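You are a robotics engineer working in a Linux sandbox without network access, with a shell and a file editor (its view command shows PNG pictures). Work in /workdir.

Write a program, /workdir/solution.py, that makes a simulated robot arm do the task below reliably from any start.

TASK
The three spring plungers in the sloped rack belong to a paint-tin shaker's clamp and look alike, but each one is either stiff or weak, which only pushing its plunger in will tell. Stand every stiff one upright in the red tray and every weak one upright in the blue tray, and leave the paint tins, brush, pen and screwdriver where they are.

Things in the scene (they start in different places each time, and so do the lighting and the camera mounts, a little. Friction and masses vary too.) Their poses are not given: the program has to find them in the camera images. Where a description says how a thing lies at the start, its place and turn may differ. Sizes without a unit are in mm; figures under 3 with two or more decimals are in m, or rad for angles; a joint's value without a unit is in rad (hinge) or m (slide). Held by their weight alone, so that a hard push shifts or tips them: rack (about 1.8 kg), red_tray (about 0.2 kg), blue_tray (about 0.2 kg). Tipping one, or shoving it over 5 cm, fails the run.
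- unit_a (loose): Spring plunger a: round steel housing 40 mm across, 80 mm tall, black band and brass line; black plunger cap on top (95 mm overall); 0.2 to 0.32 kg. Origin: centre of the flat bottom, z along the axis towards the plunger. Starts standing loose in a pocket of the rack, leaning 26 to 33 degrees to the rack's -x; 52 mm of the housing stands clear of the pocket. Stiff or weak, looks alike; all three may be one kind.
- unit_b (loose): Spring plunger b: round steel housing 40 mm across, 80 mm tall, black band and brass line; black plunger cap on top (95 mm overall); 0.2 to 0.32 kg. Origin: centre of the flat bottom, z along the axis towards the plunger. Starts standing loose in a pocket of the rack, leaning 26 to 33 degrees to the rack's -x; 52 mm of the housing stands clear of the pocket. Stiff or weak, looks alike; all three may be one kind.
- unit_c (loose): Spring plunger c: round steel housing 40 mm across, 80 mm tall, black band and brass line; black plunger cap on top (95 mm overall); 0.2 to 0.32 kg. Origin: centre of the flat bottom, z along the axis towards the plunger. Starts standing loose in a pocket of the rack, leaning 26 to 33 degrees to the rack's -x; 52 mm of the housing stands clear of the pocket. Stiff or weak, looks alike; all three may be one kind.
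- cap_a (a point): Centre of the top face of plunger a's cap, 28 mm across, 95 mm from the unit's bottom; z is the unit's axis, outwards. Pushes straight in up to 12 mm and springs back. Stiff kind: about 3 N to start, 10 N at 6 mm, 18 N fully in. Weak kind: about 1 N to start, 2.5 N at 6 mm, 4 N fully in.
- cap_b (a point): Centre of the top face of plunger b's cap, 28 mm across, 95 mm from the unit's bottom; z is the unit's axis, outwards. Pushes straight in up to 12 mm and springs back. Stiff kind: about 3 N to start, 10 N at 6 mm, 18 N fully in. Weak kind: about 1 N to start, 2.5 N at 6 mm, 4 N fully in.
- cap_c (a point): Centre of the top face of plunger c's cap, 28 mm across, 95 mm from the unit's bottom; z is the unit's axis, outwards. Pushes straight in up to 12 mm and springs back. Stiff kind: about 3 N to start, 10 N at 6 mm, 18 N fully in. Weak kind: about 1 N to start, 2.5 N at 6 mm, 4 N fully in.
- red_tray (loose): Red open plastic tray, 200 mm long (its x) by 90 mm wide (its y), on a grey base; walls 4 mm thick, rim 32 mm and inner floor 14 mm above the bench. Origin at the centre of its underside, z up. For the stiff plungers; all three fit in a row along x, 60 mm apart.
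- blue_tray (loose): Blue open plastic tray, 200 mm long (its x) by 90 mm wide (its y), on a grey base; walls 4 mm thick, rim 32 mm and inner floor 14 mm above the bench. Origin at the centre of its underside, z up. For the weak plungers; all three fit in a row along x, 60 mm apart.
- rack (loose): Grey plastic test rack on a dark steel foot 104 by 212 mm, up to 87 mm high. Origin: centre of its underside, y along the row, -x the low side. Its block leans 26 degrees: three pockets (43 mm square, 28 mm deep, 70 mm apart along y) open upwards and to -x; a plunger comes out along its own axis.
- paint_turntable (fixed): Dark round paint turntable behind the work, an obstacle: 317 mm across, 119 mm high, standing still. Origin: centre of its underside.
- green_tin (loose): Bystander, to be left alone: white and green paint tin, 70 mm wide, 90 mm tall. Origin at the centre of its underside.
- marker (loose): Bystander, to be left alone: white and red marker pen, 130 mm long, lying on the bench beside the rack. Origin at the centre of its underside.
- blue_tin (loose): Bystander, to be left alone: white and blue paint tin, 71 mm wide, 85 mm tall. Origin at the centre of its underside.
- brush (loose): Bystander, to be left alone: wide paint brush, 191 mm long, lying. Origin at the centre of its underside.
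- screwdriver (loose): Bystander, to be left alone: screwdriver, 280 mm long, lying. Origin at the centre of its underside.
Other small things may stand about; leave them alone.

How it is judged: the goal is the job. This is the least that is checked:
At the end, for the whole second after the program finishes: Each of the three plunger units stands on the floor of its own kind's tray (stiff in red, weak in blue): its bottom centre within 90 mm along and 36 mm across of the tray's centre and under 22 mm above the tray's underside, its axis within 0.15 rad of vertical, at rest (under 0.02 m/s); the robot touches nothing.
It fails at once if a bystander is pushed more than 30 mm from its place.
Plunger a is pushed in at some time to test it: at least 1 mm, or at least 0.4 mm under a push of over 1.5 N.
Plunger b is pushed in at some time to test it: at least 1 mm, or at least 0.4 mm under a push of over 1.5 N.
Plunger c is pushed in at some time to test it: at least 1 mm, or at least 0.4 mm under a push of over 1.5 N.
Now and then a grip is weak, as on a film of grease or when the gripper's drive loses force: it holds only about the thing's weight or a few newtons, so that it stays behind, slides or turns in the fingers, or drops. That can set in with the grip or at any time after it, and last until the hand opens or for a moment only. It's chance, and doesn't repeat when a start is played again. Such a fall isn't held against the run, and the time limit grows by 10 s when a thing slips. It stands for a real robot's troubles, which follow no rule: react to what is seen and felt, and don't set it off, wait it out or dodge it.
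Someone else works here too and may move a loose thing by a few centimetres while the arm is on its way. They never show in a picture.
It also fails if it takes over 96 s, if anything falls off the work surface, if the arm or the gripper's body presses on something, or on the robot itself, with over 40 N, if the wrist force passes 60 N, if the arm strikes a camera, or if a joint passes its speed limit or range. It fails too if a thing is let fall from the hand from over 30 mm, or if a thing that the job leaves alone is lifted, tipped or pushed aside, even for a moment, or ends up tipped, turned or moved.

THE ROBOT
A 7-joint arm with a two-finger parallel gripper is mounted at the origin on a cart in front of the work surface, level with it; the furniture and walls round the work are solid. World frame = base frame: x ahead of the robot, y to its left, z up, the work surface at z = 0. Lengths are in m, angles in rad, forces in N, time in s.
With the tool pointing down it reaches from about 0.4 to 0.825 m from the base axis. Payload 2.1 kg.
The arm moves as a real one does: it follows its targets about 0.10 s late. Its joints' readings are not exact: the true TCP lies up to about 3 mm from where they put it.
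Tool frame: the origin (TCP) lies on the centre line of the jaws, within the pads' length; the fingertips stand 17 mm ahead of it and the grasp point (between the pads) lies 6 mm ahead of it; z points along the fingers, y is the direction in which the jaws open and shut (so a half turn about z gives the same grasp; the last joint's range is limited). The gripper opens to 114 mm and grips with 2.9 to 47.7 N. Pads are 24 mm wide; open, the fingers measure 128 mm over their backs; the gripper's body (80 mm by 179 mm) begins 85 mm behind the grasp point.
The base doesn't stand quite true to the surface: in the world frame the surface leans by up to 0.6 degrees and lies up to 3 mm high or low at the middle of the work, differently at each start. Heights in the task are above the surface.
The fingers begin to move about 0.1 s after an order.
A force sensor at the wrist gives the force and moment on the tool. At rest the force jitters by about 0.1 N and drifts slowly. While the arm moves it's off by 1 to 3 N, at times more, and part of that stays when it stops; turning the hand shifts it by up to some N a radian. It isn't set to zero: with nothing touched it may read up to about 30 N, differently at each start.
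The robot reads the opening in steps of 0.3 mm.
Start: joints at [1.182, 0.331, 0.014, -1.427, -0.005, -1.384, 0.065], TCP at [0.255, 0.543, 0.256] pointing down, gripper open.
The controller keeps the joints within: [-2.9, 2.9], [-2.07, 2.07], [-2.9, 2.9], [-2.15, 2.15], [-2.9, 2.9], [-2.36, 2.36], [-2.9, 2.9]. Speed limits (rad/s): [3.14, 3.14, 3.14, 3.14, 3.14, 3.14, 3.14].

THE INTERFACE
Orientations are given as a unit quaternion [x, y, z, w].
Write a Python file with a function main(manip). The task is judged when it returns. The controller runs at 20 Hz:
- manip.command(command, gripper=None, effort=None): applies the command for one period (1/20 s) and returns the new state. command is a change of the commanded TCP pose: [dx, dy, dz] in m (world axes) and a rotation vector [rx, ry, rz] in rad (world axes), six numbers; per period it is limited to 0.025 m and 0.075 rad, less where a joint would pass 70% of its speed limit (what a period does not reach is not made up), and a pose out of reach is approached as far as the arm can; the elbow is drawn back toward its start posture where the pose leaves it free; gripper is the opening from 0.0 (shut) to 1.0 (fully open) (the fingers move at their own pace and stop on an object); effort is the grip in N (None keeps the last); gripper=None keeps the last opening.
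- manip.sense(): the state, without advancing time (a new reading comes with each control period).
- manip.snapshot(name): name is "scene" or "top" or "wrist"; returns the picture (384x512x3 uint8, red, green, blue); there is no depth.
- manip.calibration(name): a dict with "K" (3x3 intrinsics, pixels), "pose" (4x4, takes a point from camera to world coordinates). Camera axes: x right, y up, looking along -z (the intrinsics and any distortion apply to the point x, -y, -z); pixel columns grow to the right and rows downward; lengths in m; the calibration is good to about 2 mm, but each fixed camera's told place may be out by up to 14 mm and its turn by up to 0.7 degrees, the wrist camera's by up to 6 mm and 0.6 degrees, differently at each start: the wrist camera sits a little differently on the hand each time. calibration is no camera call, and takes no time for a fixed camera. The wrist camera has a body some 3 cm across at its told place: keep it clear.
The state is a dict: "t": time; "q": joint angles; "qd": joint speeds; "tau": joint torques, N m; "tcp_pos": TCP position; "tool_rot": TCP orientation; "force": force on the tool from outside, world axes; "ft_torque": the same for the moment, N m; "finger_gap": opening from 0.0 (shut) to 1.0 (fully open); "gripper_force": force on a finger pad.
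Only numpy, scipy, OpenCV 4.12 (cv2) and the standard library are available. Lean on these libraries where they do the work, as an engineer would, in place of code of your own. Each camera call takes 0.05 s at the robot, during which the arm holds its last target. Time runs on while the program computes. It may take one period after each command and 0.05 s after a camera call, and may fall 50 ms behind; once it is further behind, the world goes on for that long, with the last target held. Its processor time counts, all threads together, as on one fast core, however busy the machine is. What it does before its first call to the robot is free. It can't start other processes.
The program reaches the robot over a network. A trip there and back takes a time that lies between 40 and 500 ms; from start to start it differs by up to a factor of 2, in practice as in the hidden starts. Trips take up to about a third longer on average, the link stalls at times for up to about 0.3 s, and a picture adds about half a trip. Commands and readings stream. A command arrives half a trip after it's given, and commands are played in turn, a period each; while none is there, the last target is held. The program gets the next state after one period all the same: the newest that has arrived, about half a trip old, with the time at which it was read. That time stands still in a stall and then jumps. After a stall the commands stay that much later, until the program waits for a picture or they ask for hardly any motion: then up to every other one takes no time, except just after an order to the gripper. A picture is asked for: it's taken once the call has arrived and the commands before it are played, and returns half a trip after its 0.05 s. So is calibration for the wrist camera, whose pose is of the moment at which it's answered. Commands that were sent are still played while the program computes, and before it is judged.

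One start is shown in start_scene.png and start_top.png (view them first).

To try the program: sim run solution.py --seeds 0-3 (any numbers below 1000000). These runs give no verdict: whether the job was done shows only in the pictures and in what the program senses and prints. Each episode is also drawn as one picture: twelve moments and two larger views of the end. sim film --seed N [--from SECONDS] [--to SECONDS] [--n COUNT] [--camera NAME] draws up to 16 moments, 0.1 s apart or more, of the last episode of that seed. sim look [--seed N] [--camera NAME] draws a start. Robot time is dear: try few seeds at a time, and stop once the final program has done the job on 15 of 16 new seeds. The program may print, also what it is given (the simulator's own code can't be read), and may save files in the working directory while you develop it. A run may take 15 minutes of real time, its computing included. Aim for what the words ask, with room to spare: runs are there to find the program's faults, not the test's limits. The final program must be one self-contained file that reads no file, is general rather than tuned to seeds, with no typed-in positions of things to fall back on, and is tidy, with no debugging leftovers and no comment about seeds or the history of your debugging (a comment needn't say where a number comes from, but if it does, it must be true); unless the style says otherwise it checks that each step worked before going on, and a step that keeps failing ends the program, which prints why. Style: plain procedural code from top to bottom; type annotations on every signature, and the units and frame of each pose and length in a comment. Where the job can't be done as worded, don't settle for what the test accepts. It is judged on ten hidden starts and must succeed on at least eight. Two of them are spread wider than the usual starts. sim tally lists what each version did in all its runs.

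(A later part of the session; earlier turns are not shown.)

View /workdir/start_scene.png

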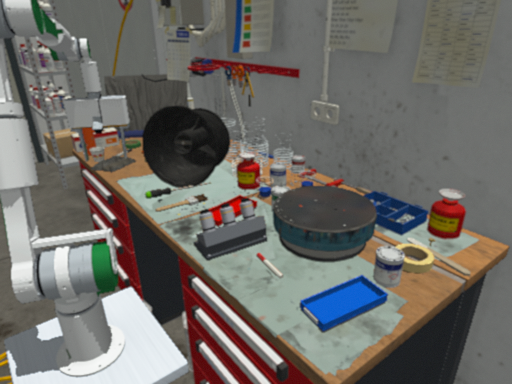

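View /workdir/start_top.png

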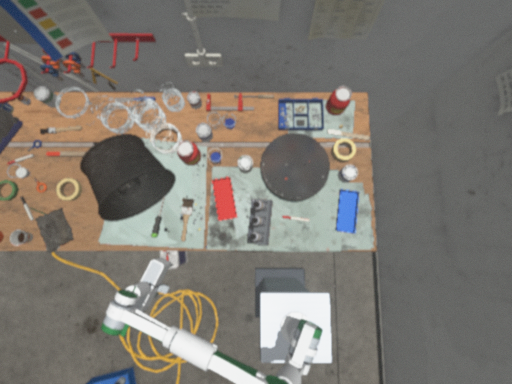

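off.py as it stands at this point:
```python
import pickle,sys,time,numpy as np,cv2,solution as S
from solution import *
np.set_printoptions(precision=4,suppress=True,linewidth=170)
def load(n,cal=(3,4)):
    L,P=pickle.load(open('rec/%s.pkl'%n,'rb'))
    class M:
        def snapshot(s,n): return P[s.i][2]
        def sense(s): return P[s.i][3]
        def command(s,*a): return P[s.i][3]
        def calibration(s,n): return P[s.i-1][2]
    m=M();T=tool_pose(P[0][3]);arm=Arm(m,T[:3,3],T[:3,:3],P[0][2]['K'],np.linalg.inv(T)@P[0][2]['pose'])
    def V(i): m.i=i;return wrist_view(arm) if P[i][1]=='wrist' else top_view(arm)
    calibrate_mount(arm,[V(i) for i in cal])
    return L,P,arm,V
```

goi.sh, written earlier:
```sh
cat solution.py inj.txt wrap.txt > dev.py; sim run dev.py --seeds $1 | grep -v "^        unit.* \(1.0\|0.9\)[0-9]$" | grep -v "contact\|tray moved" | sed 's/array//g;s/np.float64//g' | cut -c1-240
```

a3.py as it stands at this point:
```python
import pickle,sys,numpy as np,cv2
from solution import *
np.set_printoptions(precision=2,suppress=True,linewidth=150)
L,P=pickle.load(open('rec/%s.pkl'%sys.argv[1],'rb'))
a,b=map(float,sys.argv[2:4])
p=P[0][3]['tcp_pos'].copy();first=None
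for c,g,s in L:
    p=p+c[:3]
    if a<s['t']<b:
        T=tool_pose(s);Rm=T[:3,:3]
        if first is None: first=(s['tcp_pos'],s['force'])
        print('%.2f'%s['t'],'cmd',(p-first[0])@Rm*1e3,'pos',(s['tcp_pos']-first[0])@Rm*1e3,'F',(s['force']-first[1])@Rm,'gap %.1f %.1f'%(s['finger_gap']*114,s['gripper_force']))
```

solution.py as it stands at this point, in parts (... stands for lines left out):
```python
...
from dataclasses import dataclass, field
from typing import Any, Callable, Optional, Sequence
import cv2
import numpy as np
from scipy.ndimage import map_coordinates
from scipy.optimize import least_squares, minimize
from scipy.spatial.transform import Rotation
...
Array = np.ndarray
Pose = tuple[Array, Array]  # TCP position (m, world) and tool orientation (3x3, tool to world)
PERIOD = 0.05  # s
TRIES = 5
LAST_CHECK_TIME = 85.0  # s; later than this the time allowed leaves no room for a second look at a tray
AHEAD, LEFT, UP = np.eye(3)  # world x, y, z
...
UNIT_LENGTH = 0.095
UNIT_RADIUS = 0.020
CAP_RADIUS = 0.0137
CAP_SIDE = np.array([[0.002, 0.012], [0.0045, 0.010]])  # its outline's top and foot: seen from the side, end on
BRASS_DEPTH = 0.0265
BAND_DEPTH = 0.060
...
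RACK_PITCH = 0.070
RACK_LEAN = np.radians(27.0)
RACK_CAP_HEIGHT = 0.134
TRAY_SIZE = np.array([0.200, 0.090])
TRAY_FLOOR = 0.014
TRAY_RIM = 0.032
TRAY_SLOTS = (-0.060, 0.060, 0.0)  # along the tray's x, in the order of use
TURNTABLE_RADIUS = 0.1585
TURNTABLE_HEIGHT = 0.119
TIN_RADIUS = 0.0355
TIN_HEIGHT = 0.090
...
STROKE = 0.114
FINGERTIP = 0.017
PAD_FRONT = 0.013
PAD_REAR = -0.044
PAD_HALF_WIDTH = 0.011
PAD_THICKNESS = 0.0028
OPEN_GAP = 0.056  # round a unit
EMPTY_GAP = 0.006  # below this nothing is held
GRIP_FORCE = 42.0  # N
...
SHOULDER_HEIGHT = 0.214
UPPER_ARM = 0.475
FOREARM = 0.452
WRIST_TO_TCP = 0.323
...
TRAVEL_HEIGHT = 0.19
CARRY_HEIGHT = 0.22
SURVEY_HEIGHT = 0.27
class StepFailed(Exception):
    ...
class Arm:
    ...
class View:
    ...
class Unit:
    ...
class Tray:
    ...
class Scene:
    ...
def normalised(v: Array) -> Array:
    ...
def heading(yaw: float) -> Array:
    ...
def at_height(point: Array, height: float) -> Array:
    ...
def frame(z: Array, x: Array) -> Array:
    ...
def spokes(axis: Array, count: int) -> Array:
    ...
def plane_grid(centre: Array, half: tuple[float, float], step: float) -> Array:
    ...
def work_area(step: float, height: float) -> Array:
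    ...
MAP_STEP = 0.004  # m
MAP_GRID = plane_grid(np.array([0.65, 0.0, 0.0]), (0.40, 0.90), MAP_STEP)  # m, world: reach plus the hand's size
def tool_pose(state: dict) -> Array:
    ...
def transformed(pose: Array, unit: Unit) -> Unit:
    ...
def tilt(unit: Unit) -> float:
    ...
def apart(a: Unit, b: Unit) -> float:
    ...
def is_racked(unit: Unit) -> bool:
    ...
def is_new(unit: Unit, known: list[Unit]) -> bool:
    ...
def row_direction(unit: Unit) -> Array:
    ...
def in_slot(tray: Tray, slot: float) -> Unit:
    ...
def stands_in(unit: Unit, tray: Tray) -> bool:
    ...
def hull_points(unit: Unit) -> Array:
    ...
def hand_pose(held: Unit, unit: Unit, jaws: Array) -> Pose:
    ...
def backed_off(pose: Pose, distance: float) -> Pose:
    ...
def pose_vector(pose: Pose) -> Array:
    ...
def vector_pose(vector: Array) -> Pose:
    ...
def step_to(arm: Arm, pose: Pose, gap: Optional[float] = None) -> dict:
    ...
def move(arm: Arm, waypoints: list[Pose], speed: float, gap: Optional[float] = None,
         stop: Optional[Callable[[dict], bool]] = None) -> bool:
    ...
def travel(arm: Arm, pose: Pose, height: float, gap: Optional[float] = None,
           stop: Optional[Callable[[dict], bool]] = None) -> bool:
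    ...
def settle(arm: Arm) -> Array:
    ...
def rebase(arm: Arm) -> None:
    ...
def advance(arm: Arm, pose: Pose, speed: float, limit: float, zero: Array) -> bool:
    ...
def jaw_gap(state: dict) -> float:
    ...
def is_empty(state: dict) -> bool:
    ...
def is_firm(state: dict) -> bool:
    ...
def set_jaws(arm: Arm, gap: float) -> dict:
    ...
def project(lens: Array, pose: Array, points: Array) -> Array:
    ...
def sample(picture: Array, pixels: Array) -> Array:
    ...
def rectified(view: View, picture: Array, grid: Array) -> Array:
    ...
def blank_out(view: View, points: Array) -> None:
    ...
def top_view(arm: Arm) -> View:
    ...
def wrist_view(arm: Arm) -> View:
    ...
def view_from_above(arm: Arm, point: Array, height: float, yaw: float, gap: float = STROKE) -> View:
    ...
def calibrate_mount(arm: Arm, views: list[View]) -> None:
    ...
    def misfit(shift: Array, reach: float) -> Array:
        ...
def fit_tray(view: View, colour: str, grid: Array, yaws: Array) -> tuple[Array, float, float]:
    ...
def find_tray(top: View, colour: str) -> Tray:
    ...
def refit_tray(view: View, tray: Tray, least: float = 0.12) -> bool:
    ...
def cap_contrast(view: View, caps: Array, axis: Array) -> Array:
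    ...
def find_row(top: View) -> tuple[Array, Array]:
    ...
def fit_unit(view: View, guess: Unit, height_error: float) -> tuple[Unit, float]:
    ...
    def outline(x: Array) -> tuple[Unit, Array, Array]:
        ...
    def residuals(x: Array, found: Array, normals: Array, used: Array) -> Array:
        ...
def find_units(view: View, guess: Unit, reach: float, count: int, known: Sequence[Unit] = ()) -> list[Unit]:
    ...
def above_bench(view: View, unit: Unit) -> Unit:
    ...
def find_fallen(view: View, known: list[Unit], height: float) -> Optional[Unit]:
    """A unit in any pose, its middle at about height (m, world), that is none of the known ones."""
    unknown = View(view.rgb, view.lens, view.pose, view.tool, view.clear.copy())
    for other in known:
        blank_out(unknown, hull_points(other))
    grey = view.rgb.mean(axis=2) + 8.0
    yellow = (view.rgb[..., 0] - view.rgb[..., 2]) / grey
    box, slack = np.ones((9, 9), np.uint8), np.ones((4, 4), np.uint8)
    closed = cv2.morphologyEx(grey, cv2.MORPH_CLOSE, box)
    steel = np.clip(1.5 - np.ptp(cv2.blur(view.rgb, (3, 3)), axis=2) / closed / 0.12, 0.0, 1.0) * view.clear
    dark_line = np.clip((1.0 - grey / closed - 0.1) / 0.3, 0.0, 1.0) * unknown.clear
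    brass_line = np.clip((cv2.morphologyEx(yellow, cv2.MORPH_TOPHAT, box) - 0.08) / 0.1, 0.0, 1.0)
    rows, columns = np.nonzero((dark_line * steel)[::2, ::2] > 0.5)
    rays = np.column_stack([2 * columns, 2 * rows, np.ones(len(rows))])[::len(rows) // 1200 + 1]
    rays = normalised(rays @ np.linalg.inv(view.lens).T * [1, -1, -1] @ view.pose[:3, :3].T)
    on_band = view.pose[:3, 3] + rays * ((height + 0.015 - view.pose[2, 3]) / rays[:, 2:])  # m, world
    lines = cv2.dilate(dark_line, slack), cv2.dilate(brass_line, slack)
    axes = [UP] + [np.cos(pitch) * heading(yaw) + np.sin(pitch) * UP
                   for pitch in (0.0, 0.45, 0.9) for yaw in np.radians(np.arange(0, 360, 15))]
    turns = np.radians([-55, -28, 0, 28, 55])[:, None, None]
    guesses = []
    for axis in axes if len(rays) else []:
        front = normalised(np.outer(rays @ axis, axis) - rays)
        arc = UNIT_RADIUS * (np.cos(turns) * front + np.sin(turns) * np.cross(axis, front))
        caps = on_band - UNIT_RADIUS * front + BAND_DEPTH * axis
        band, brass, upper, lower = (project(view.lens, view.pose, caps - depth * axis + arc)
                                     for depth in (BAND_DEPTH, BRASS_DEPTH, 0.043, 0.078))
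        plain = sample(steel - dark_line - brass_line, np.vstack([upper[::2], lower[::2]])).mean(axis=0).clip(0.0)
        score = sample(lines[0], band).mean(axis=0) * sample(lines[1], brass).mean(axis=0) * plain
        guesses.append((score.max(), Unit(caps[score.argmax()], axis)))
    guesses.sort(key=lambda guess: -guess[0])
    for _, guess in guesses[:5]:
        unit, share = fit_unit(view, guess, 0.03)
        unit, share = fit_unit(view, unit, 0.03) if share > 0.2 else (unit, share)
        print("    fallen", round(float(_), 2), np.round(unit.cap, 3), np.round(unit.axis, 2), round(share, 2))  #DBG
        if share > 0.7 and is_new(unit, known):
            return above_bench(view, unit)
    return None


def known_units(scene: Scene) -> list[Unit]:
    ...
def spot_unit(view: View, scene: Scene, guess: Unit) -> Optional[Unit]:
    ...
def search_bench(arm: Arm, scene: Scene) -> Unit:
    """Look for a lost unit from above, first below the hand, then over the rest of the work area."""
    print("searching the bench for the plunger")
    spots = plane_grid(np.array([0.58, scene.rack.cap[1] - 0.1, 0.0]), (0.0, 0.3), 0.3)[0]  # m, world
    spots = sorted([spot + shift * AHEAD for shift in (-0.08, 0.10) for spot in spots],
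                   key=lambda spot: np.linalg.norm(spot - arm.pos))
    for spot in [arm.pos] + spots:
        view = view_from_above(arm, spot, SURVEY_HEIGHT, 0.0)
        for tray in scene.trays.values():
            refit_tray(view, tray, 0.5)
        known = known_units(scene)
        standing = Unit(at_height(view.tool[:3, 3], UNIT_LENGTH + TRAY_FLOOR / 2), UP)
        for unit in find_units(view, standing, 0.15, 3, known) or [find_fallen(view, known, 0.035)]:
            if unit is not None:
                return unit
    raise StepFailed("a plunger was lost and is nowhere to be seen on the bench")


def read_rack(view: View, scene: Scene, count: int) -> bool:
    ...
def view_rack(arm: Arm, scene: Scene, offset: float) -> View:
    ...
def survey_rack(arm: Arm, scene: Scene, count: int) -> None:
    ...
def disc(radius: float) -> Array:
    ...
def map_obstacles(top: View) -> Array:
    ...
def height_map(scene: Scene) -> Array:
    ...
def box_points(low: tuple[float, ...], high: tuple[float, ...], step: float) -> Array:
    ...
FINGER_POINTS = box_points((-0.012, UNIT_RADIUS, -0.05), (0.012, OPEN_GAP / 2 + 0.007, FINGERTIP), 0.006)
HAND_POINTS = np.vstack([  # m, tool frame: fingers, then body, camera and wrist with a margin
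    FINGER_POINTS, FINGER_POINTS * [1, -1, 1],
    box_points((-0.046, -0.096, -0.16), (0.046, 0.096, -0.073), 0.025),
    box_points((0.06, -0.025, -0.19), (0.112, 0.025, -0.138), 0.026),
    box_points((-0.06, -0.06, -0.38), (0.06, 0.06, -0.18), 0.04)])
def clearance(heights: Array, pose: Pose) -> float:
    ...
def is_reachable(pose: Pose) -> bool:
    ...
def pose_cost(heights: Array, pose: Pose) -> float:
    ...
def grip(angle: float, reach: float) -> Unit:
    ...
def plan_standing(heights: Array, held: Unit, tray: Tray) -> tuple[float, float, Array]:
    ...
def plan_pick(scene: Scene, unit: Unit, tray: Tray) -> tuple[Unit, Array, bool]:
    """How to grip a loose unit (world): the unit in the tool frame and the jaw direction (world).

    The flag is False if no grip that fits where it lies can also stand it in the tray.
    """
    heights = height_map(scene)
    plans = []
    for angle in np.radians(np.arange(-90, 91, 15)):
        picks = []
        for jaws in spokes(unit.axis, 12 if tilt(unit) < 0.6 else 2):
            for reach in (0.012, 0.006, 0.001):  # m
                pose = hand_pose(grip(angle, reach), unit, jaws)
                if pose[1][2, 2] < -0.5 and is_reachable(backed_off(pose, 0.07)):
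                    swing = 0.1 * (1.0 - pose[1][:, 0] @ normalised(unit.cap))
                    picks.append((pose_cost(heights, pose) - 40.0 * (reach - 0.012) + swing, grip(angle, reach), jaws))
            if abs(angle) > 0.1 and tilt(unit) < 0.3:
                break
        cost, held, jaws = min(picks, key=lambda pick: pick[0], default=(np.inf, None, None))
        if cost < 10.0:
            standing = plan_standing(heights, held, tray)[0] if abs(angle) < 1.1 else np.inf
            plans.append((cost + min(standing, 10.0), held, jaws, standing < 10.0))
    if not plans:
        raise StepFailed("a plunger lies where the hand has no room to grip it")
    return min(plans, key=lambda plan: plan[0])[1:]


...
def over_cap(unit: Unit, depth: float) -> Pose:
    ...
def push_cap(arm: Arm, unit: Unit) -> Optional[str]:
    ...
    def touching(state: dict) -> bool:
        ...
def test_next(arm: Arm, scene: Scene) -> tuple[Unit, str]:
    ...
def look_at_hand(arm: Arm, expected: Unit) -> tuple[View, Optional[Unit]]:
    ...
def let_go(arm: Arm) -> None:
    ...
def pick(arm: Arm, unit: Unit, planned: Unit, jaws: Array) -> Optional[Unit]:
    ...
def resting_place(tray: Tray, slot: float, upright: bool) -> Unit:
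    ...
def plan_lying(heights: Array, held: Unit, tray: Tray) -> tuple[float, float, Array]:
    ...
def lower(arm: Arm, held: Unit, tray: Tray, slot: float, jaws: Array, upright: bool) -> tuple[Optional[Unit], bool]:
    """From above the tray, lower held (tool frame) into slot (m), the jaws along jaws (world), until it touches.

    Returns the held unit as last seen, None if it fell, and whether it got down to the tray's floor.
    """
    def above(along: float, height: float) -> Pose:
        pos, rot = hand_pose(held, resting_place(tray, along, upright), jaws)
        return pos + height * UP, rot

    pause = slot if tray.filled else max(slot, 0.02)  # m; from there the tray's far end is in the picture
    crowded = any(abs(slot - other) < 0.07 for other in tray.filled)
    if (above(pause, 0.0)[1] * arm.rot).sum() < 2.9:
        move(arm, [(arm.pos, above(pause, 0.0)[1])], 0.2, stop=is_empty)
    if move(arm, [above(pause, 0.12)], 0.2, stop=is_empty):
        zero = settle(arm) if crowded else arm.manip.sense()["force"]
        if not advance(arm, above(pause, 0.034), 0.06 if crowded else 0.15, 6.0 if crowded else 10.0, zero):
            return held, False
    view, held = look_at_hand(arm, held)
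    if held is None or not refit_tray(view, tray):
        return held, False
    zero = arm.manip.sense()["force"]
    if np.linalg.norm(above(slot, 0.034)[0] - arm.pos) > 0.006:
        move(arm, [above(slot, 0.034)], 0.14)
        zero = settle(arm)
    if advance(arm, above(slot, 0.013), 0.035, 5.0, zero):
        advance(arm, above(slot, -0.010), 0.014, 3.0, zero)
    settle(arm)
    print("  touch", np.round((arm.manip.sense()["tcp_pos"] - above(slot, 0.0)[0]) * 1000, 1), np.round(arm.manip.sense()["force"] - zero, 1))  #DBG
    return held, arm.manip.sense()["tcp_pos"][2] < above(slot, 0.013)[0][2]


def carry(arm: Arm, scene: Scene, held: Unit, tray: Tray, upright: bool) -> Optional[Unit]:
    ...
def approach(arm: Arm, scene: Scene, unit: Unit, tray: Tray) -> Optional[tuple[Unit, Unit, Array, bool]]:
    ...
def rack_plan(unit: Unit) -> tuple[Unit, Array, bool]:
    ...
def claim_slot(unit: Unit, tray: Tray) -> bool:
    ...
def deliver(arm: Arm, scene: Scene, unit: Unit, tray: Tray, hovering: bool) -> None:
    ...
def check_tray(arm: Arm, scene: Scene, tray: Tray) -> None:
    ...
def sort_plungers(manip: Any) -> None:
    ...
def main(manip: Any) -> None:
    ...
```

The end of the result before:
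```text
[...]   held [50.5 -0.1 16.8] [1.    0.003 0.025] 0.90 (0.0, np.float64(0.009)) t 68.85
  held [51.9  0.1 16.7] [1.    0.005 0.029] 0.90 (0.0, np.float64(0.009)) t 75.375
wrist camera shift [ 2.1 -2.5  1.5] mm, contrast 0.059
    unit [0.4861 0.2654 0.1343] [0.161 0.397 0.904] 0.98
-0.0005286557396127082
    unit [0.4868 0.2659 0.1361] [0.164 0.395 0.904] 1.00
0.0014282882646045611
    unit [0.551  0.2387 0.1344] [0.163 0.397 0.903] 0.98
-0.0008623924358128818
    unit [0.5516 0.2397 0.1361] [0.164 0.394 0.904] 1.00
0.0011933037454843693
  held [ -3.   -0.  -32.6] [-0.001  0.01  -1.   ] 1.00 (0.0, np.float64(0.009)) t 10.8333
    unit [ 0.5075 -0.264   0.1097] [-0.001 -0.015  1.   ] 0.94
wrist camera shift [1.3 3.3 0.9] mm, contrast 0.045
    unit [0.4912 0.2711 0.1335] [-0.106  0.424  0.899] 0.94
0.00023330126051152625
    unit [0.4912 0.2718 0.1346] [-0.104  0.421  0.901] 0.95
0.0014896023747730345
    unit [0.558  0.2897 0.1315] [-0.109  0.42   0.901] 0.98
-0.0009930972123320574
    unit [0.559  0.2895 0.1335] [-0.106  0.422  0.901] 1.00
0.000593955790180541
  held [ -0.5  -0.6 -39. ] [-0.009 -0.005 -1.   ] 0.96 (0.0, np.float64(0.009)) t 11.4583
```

```bash
cd /workdir; python3 - <<'E'
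s=open('solution.py').read()
def rep(a,b):
    global s
    assert a in s,a
    s=s.replace(a,b)
rep("""        for unit in find_units(view, standing, 0.15, 3, known) or [find_fallen(view, known, 0.035)]:
            if unit is not None:
                return unit
""","""        unit = find_fallen(view, known, 0.035) or next(iter(find_units(view, standing, 0.15, 3, known)), None)
        if unit is not None:
            return unit
""")
rep("""    for _, guess in guesses[:5]:
        unit, share""","""    tried = np.zeros((0, 3))  # centres of the band, m, world
    for _, guess in guesses[:20]:
        centre = guess.cap - BAND_DEPTH * guess.axis
        if len(tried) == 6 or (np.linalg.norm(tried - centre, axis=1) < 0.035).sum() == 2:
            continue
        tried = np.vstack([tried, centre])
        unit, share""")
rep("""        print("    fallen",""","""        if share > .45: print("    fallen",""")
open('solution.py','w').write(s)
E
sed -i 's/integers(30,75)/integers(28,68)/' inj.txt; sed -i 's/(1.0\\|0.9\\)/(1.0\\|0.9\\|0.0\\)/' goi.sh; sh goi.sh 10-12
```

```text
seed 10: ran (18.71 s, 0.62 s of it while the program computed)
  peaks (forces smoothed over 0.04 s; joint_speed as a share of its limit): {'wrist_N': 4.65, 'joint_speed': 0.36}
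  printed:
    rack [0.484 0.264 0.134] [0.91 0.41 0.  ] 0.39
    red tray at [0.484 0.462 0.   ], yaw 0.10, share 0.83
    blue tray at [ 0.478 -0.186  0.   ], yaw -0.10, share 0.80
    wrist camera shift [ 2.5  3.1 -3. ] mm, contrast 0.051
    plunger pushed in 7.4 mm with 3.2 N: weak
      pick [0.418 0.232 0.136] [-0.17  0.4   0.9 ] as [ 0.     0.    -0.037] [ 0.  0. -1.] [ 0.35 -0.83  0.43] True
      held [ -1.1  -0.2 -36.3] [-0.035  0.007 -0.999] 1.00 (0.0, (0.009)) t 12.325
    INJECT 50 13.7333 [0.423 0.203 0.221]
      held [ -1.1  -0.2 -36.3] [-0.035  0.007 -0.999] 0.50 (0.0, (0.0)) t 15.6167
    the plunger fell out of the hand
    searching the bench for the plunger
        fallen 1.0 [0.573 0.04  0.015] [ 0.9   0.44 -0.02] 0.98
    stopped: a plunger lies where the hand has no room to grip it
    REC rec/1680072.pkl 17.375
seed 11: ran (64.9 s, 5.14 s of it while the program computed)
  peaks (forces smoothed over 0.04 s; joint_speed as a share of its limit): {'wrist_N': 8.34, 'joint_speed': 0.65}
  printed:
    rack [0.484 0.24  0.134] [0.95 0.31 0.  ] 0.47
    red tray at [0.514 0.366 0.   ], yaw 0.10, share 0.84
    blue tray at [ 0.442 -0.174  0.   ], yaw 0.00, share 0.87
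    wrist camera shift [ 3.7 -2.7 -1.6] mm, contrast 0.054
    plunger pushed in 5.2 mm with 8.4 N: stiff
      pick [0.433 0.223 0.129] [-0.15  0.42  0.89] as [ 0.     0.    -0.037] [ 0.  0. -1.] [ 0.3  -0.84  0.45] True
      held [  1.2  -0.4 -39.2] [ 0.018 -0.005 -1.   ] 1.00 (0.0, (0.009)) t 11.9917
    INJECT 50 13.7417 [0.507 0.344 0.223]
      held [  1.2  -0.4 -39.2] [ 0.018 -0.005 -1.   ] 0.50 (-0.6, (0.036)) t 14.5667
      plan 0.00 -0.06 [ 0.16 -0.99  0.  ]
      held [  1.2  -0.4 -39.2] [ 0.018 -0.005 -1.   ] 0.50 (0.0, (0.0)) t 15.1083
    the plunger fell out of the hand
    searching the bench for the plunger
        fallen 1.0 [0.408 0.399 0.056] [-0.94  0.23  0.26] 0.93
        spot [0.4074 0.4011 0.0528] [-0.942  0.225  0.248] 0.96
      pick [0.407 0.401 0.053] [-0.94  0.22  0.25] as [-0.035  0.    -0.024] [-0.71  0.   -0.71] [-0.24 -0.97  0.  ] True
      held [-30.   -0.1 -30. ] [-0.666  0.003 -0.746] 0.96 (0.0, (0.009)) t 21.975
      held [-30.8  -0.1 -28.1] [-0.682  0.    -0.731] 0.91 (0.0, (0.009)) t 24.5583
      plan 0.57 0.0 [ 0.59 -0.81  0.  ]
      held [-28.9  -0.2 -31. ] [-0.655  0.002 -0.756] 1.00 (0.0, (0.009)) t 27.6333
      touch [-0.1  0.3  0.1] [2.  0.7 5.9]
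    it stands in the red tray
    plunger pushed in 4.7 mm with 8.0 N: stiff
      pick [0.499 0.243 0.129] [-0.15  0.42  0.89] as [ 0.     0.    -0.037] [ 0.  0. -1.] [ 0.3  -0.84  0.45] True
      held [  1.5  -0.3 -41.3] [ 0.018 -0.001 -1.   ] 0.98 (0.0, (0.009)) t 42.8
      held [  1.2  -0.2 -40.3] [ 0.016 -0.006 -1.   ] 0.98 (0.0, (0.009)) t 45.1583
      plan 0.00 -0.06 [ 0.1  -0.99  0.  ]
    INJECT 62 45.4917 [0.552 0.381 0.22 ]
      held [  1.2  -0.2 -40.3] [ 0.016 -0.006 -1.   ] 0.50 (0.0, (0.0)) t 48.3083
    the plunger fell out of the hand
    searching the bench for the plunger
        fallen 0.24 [ 0.529  0.618 -0.045] [0.16 0.87 0.47] 0.55
        fallen 0.21 [0.567 0.261 0.121] [-0.21  0.48  0.85] 0.86
        unit [0.5624 0.5081 0.1035] [ 0.053 -0.039  0.998] 0.12
        fallen 0.47 [0.562 0.241 0.093] [-0.49  0.33  0.81] 0.6
        unit [0.5403 0.3751 0.1008] [-0.011 -0.004  1.   ] 0.89
        unit [0.576  0.5224 0.1033] [0.063 0.059 0.996] 0.17
        unit [0.578  0.5363 0.1037] [-0.022  0.068  0.997] 0.12
        unit [0.5374 0.375  0.103 ] [-0.008  0.009  1.   ] 0.84
        unit [0.7842 0.4644 0.0983] [0.163 0.379 0.911] 0.14
        fallen 0.2 [0.565 0.268 0.12 ] [-0.16  0.46  0.87] 0.97
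        fallen 0.17 [0.566 0.266 0.124] [-0.14  0.44  0.89] 0.97
        fallen 0.13 [0.511 0.293 0.024] [-0.27  0.69  0.67] 0.5
    stopped: a plunger was lost and is nowhere to be seen on the bench
    REC rec/1819023.pkl 63.4917
seed 12: ran (48.63 s, 0.88 s of it while the program computed)
  peaks (forces smoothed over 0.04 s; joint_speed as a share of its limit): {'wrist_N': 5.76, 'joint_speed': 0.56}
  printed:
    rack [0.524 0.26  0.134] [1. 0. 0.] 0.54
    red tray at [ 0.514 -0.216  0.   ], yaw 0.00, share 0.88
    blue tray at [0.592 0.366 0.   ], yaw 0.10, share 0.81
    wrist camera shift [-3.  -0.2  3.8] mm, contrast 0.058
    plunger pushed in 7.5 mm with 3.2 N: weak
      pick [0.451 0.247 0.132] [-0.02  0.44  0.9 ] as [ 0.     0.    -0.037] [ 0.  0. -1.] [ 0.05 -0.9   0.44] True
      held [  0.4  -0.  -40.1] [ 0.012  0.007 -1.   ] 1.00 (0.0, (0.009)) t 11.4083
    INJECT 39 12.6167 [0.462 0.268 0.211]
      held [  0.4  -0.  -40.1] [ 0.012  0.007 -1.   ] 0.50 (0.0, (0.0)) t 13.7833
    the plunger fell out of the hand
    searching the bench for the plunger
        fallen 0.91 [0.547 0.401 0.045] [-0.05  0.99  0.12] 0.97
        spot [0.5473 0.3993 0.0457] [-0.057  0.992  0.115] 0.98
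      pick [0.547 0.399 0.046] [-0.06  0.99  0.11] as [ 0.044  0.    -0.02 ] [ 0.87  0.   -0.5 ] [1.   0.05 0.  ] True
      held [ 44.8   0.  -22.6] [ 0.861  0.004 -0.509] 1.00 (0.0, (0.009)) t 21.225
      held [ 44.9   0.2 -23. ] [ 0.861  0.006 -0.509] 0.99 (0.0, (0.009)) t 25.125
      plan 0.60 -0.06 [-0.48 -0.88  0.  ]
      held [ 44.3   0.2 -22.5] [ 0.863  0.005 -0.505] 1.00 (0.0, (0.009)) t 28.5083
      held [ 44.9   0.2 -23. ] [ 0.859  0.008 -0.511] 0.99 (0.0, (0.009)) t 31.5667
      plan 0.59 -0.06 [-0.45 -0.89  0.  ]
      held [ 44.3   0.3 -22.5] [ 0.863  0.006 -0.506] 1.00 (0.0, (0.009)) t 35.1
      held [ 44.9   0.2 -23.1] [ 0.859  0.009 -0.512] 0.99 (0.0, (0.009)) t 37.8667
      plan 0.59 -0.06 [-0.48 -0.88  0.  ]
      held [ 44.3   0.2 -22.5] [ 0.863  0.005 -0.505] 1.00 (0.0, (0.009)) t 41.3083
      held [ 44.9   0.2 -23.2] [ 0.859  0.008 -0.512] 0.97 (0.0, (0.009)) t 43.7167
      plan 0.59 -0.06 [-0.43 -0.9   0.  ]
      held [ 44.4   0.2 -23. ] [ 0.86   0.005 -0.51 ] 1.00 (0.0, (0.009)) t 47.2583
    stopped: the plunger cannot be lowered to the floor of the blue tray
    REC rec/1774384.pkl 47.3083
seed 10 drawn, picture: /workdir/pics/film_18_10.png
seed 11 drawn, picture: /workdir/pics/film_18_11.png
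seed 12 drawn, picture: /workdir/pics/film_18_12.png
3 run
```

```bash
cd /workdir; python3 - <<'E'
import pickle,numpy as np,cv2
out=[]
for n,ts in (('1680072',(17.2,)),('1819023',(21.9,27.6,32,48.3,49.8)),('1774384',(21.2,25.1,28.5))):
    L,P=pickle.load(open('rec/%s.pkl'%n,'rb'))
    for t in ts:
        i=min([i for i,p in enumerate(P) if p[0]=='pic'],key=lambda i:abs(P[i][3]['t']-t));out.append(cv2.putText(P[i][2].copy(),'%s %d %.1f'%(n,i,P[i][3]['t']),(5,20),0,.6,(255,255,0),2))
cv2.imwrite('m.png',np.vstack([np.hstack(out[i:i+3]) for i in (0,3,6)])[...,::-1])
E
python3 a3.py 1819023 45.3 48.3 | awk 'NR%3==0' | cut -c1-130
```

View /workdir/m.png

View /workdir/pics/film_18_12.png

```text
45.43 cmd [ 12.6  -14.9   -4.51] pos [ 0.21 -0.11  0.02] F [-0.19  0.23 -0.33] gap 38.8 42.0
45.58 cmd [-11.54 -13.19   5.39] pos [-4.8   1.27  4.84] F [ 2.1   1.18 -0.53] gap 38.8 42.0
45.74 cmd [-37.14 -11.08  15.74] pos [-28.75   2.14  13.91] F [ 0.63  0.6  -2.91] gap 41.4 0.0
45.88 cmd [-53.13  -9.4   21.93] pos [-51.43   3.92  21.68] F [ 0.79 -0.3  -2.55] gap 42.2 0.0
46.04 cmd [-54.8   -9.14  22.75] pos [-74.98   4.42  29.64] F [-0.42 -1.16 -2.26] gap 31.9 0.0
46.18 cmd [-54.93  -8.89  22.56] pos [-77.5    6.51  31.04] F [ 0.92 -0.22 -2.59] gap 12.9 0.0
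46.34 cmd [-54.98  -8.74  22.9 ] pos [-77.51   7.65  31.26] F [ 0.04 -0.06 -3.07] gap 0.6 0.0
46.49 cmd [-55.14  -8.59  29.84] pos [-76.89   9.13  31.17] F [ 0.56  0.06 -2.52] gap 0.6 0.0
46.64 cmd [-55.35  -8.51  38.64] pos [-77.23   8.58  33.32] F [ 0.6  -0.18 -3.35] gap 0.6 0.0
46.79 cmd [-55.55  -8.47  47.49] pos [-77.71   8.12  40.79] F [-0.61 -0.54 -3.11] gap 0.6 0.0
46.94 cmd [-55.63  -8.48  56.46] pos [-78.08   7.86  50.91] F [-0.75 -0.03 -2.77] gap 0.6 0.0
47.08 cmd [-55.72  -8.46  65.4 ] pos [-78.2    7.84  60.09] F [-0.33 -0.09 -2.36] gap 0.6 0.0
47.24 cmd [-55.84  -8.43  74.32] pos [-78.3    7.91  69.86] F [ 1.05 -0.68 -2.66] gap 0.6 0.0
47.39 cmd [-55.97  -8.39  83.22] pos [-78.43   7.95  78.88] F [-0.64  0.36 -3.13] gap 0.6 0.0
47.54 cmd [-56.12  -8.33  92.12] pos [-78.57   8.    87.8 ] F [ 0.24 -1.56 -3.24] gap 0.6 0.0
47.69 cmd [-56.26  -8.28 101.01] pos [-78.71   8.04  96.69] F [ 0.15 -0.03 -3.54] gap 0.6 0.0
47.83 cmd [-56.37  -8.24 108.01] pos [-78.85   8.08 105.09] F [ 0.61 -0.63 -3.42] gap 0.6 0.0
47.99 cmd [-56.34  -8.26 108.44] pos [-79.07   8.17 114.16] F [ 0.58 -1.19 -2.43] gap 0.6 0.0
48.14 cmd [-56.34  -8.27 108.44] pos [-79.11   8.19 117.24] F [ 0.14 -0.48 -2.31] gap 0.6 0.0
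```

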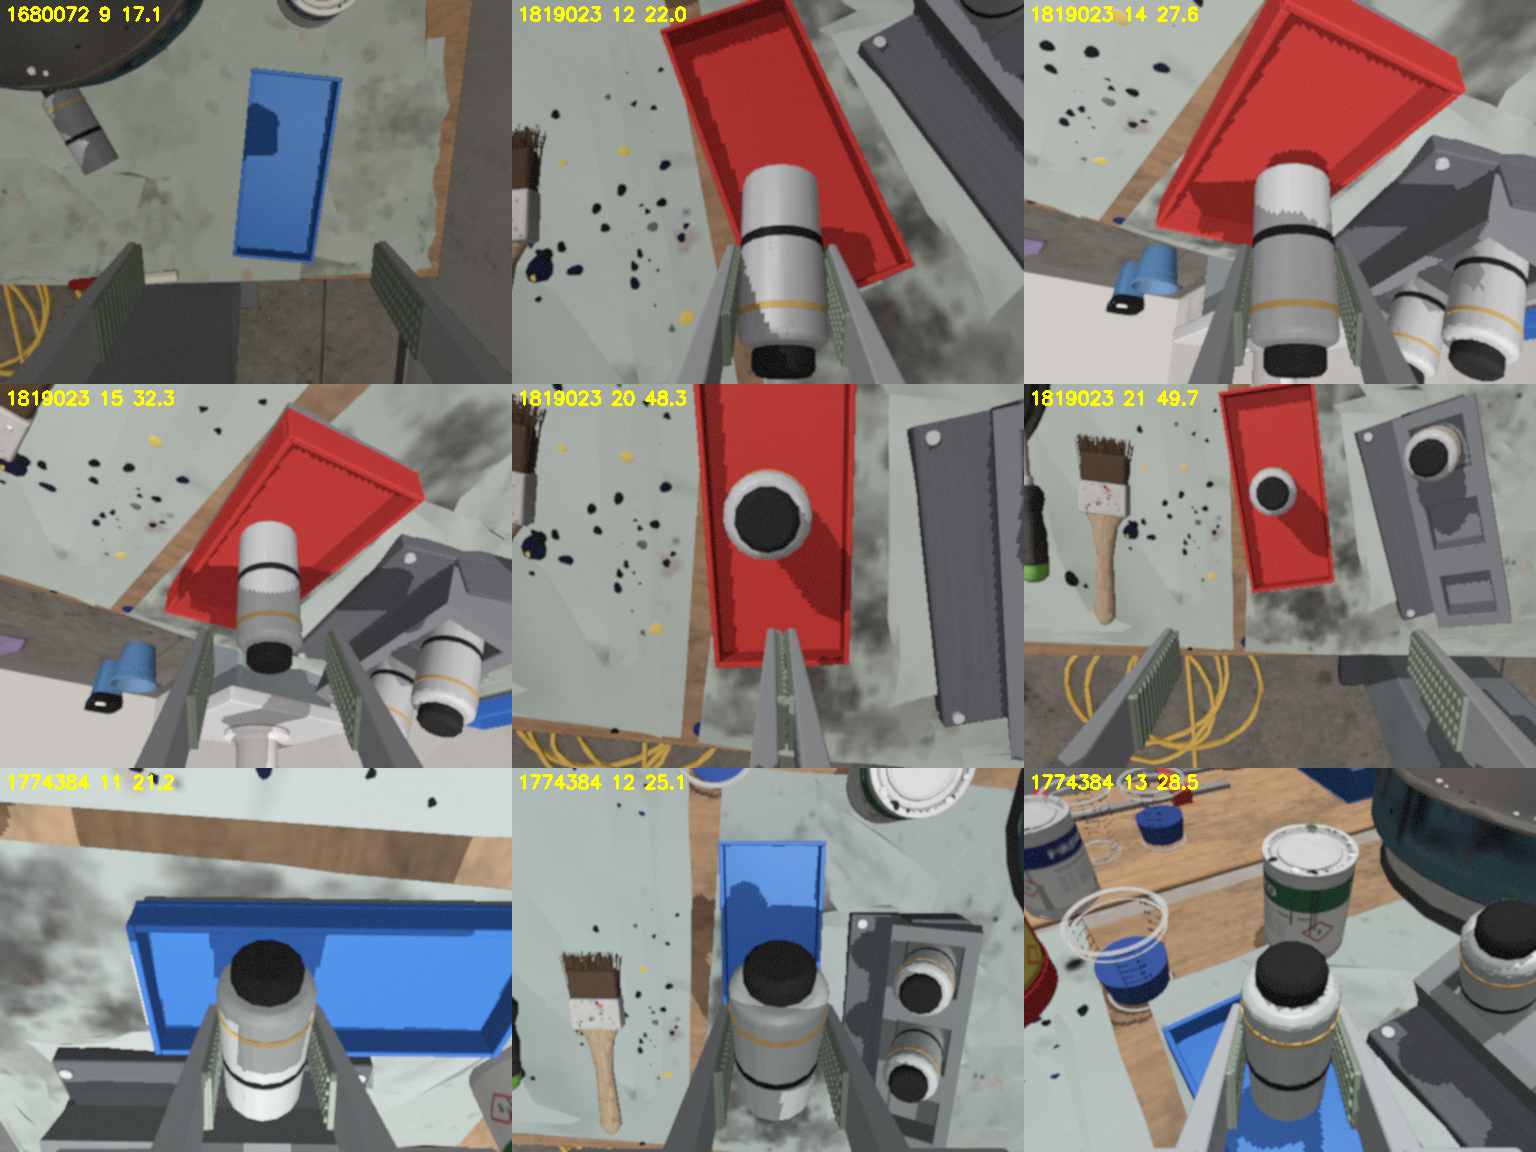

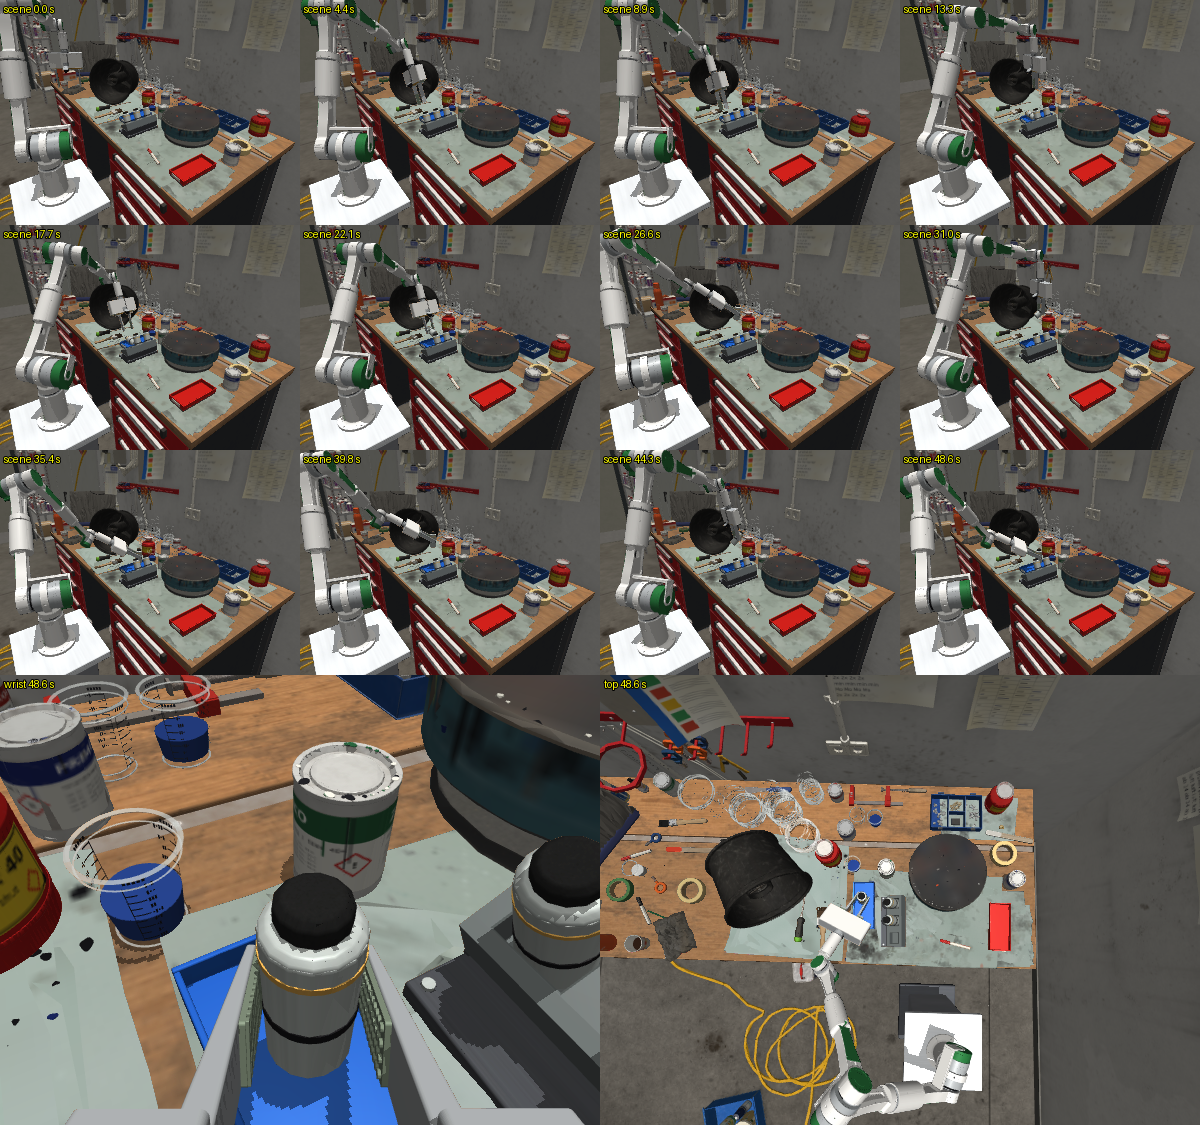

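```bash
cd /workdir; python3 - <<'E'
s=open('solution.py').read()
def rep(a,b):
    global s
    assert a in s,a
    s=s.replace(a,b)
rep("np.arange(-90, 91, 15)","np.arange(-120, 121, 15)")
rep("""    pause = slot if tray.filled else max(slot, 0.02)  # m; from there the tray's far end is in the picture
""","""    sees_tray = above(slot, 0.0)[1][2, 2] < -0.95  # a tilted hand does not, and goes by the look from above
    pause = max(slot, 0.02) if sees_tray and not tray.filled else slot  # m; there the tray's far end shows
""")
rep("""        if not advance(arm, above(pause, 0.034), 0.06 if crowded else 0.15, 6.0 if crowded else 10.0, zero):
            return held, False
""","""        speed, limit = (0.06, 6.0) if crowded else (0.15, 10.0)
        if not is_empty(arm.manip.sense()) and not advance(arm, above(pause, 0.034), speed, limit, zero):
            return held, False
""")
rep("if held is None or not refit_tray(view, tray):","if held is None or (sees_tray and not refit_tray(view, tray)):")
open('solution.py','w').write(s)
E
cat > t8.py <<'E'
from off import *
import io,contextlib,collections
L,P,arm,V=load(1680072)
top=V(2);mid,row=find_row(top);sc=Scene(top,{'stiff':find_tray(top,'red'),'weak':find_tray(top,'blue')},Unit(mid,np.cos(RACK_LEAN) * UP + np.sin(RACK_LEAN) * np.cross(UP, row)))
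read_rack(V(4),sc,3);sc.racked.pop(0)
u=find_fallen(V(9),[],.035);print(u)
try: print(plan_pick(sc,u,sc.trays['weak']))
except StepFailed as e: print(e)
H=height_map(sc)
for k,tr in sc.trays.items():
  for k2,t2 in sc.trays.items():
    print('lying in',k,'to',k2,plan_pick(sc,resting_place(tr,.035,False),t2))
rng=np.random.default_rng(0);C=collections.Counter()
for n in range(120):
    c=np.array([rng.uniform(.4,.6),rng.uniform(-.3,.55),.02]);a=heading(rng.uniform(-3.2,3.2));u=Unit(c+.047*a,a)
    if map_coordinates(H,(hull_points(u)-MAP_GRID[0,0])[:,:2].T/MAP_STEP,order=0).max()>0 or H[tuple(((c-MAP_GRID[0,0])[:2]/MAP_STEP).astype(int))]>0: continue
    try:
        p=plan_pick(sc,u,sc.trays[['weak','stiff'][n%2]]);r='direct' if p[2] else 'turn'
    except StepFailed: r='none'
    C[r]+=1
    if r!='direct': print(r,c.round(2),a.round(1),n%2)
print(C)
E
python3 t8.py | sed 's/array//g'
```

```text
wrist camera shift [ 2.5  3.1 -3. ] mm, contrast 0.051
rack [0.484 0.264 0.134] [0.91 0.41 0.  ] 0.39
red tray at [0.484 0.462 0.   ], yaw 0.10, share 0.83
blue tray at [ 0.478 -0.186  0.   ], yaw -0.10, share 0.80
    unit [0.4833 0.2587 0.1335] [-0.17   0.394  0.903] 0.98
    unit [0.418  0.2309 0.1332] [-0.172  0.398  0.901] 0.98
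    unit [0.5484 0.2868 0.1347] [-0.172  0.4    0.9  ] 1.00
    fallen 1.0 [0.573 0.04  0.015] [ 0.9   0.44 -0.02] 0.98
Unit(cap=([0.5727, 0.0379, 0.02  ]), axis=([ 0.9001,  0.4353, -0.0165]))
a plunger lies where the hand has no room to grip it
lying in stiff to stiff (Unit(cap=([0.052, 0.   , 0.005]), axis=([ 1.,  0., -0.])), ([ 0.1045, -0.9945,  0.    ]), False)
lying in stiff to weak (Unit(cap=([0.052, 0.   , 0.005]), axis=([ 1.,  0., -0.])), ([ 0.1045, -0.9945,  0.    ]), False)
lying in weak to stiff (Unit(cap=([0.052, 0.   , 0.005]), axis=([ 1.,  0., -0.])), ([-0.1045, -0.9945,  0.    ]), False)
lying in weak to weak (Unit(cap=([0.052, 0.   , 0.005]), axis=([ 1.,  0., -0.])), ([-0.1045, -0.9945,  0.    ]), False)
none [0.4  0.39 0.02] [-0.9  0.5  0. ] 1
none [0.59 0.39 0.02] [-1.  0.  0.] 1
turn [0.46 0.06 0.02] [-1.  -0.1  0. ] 0
none [0.54 0.15 0.02] [ 0.3 -0.9  0. ] 1
turn [0.51 0.08 0.02] [-0.9  0.4  0. ] 1
none [0.41 0.32 0.02] [0.7 0.7 0. ] 0
turn [0.41 0.31 0.02] [-1. -0.  0.] 1
turn [0.47 0.07 0.02] [-1.   0.2  0. ] 0
turn [0.4  0.01 0.02] [-0.9 -0.4  0. ] 0
turn [0.41 0.02 0.02] [ 0.9 -0.4  0. ] 1
none [ 0.46 -0.07  0.02] [-0.7  0.7  0. ] 1
turn [0.44 0.03 0.02] [-0.9 -0.3  0. ] 0
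none [0.53 0.12 0.02] [-0.6 -0.8  0. ] 1
turn [0.47 0.05 0.02] [1.  0.3 0. ] 0
turn [0.42 0.05 0.02] [-1.   0.1  0. ] 1
turn [0.41 0.1  0.02] [ 0.9 -0.4  0. ] 1
none [0.51 0.39 0.02] [-1. -0.  0.] 0
Counter({'turn': 10, 'none': 7, 'direct': 5})
```

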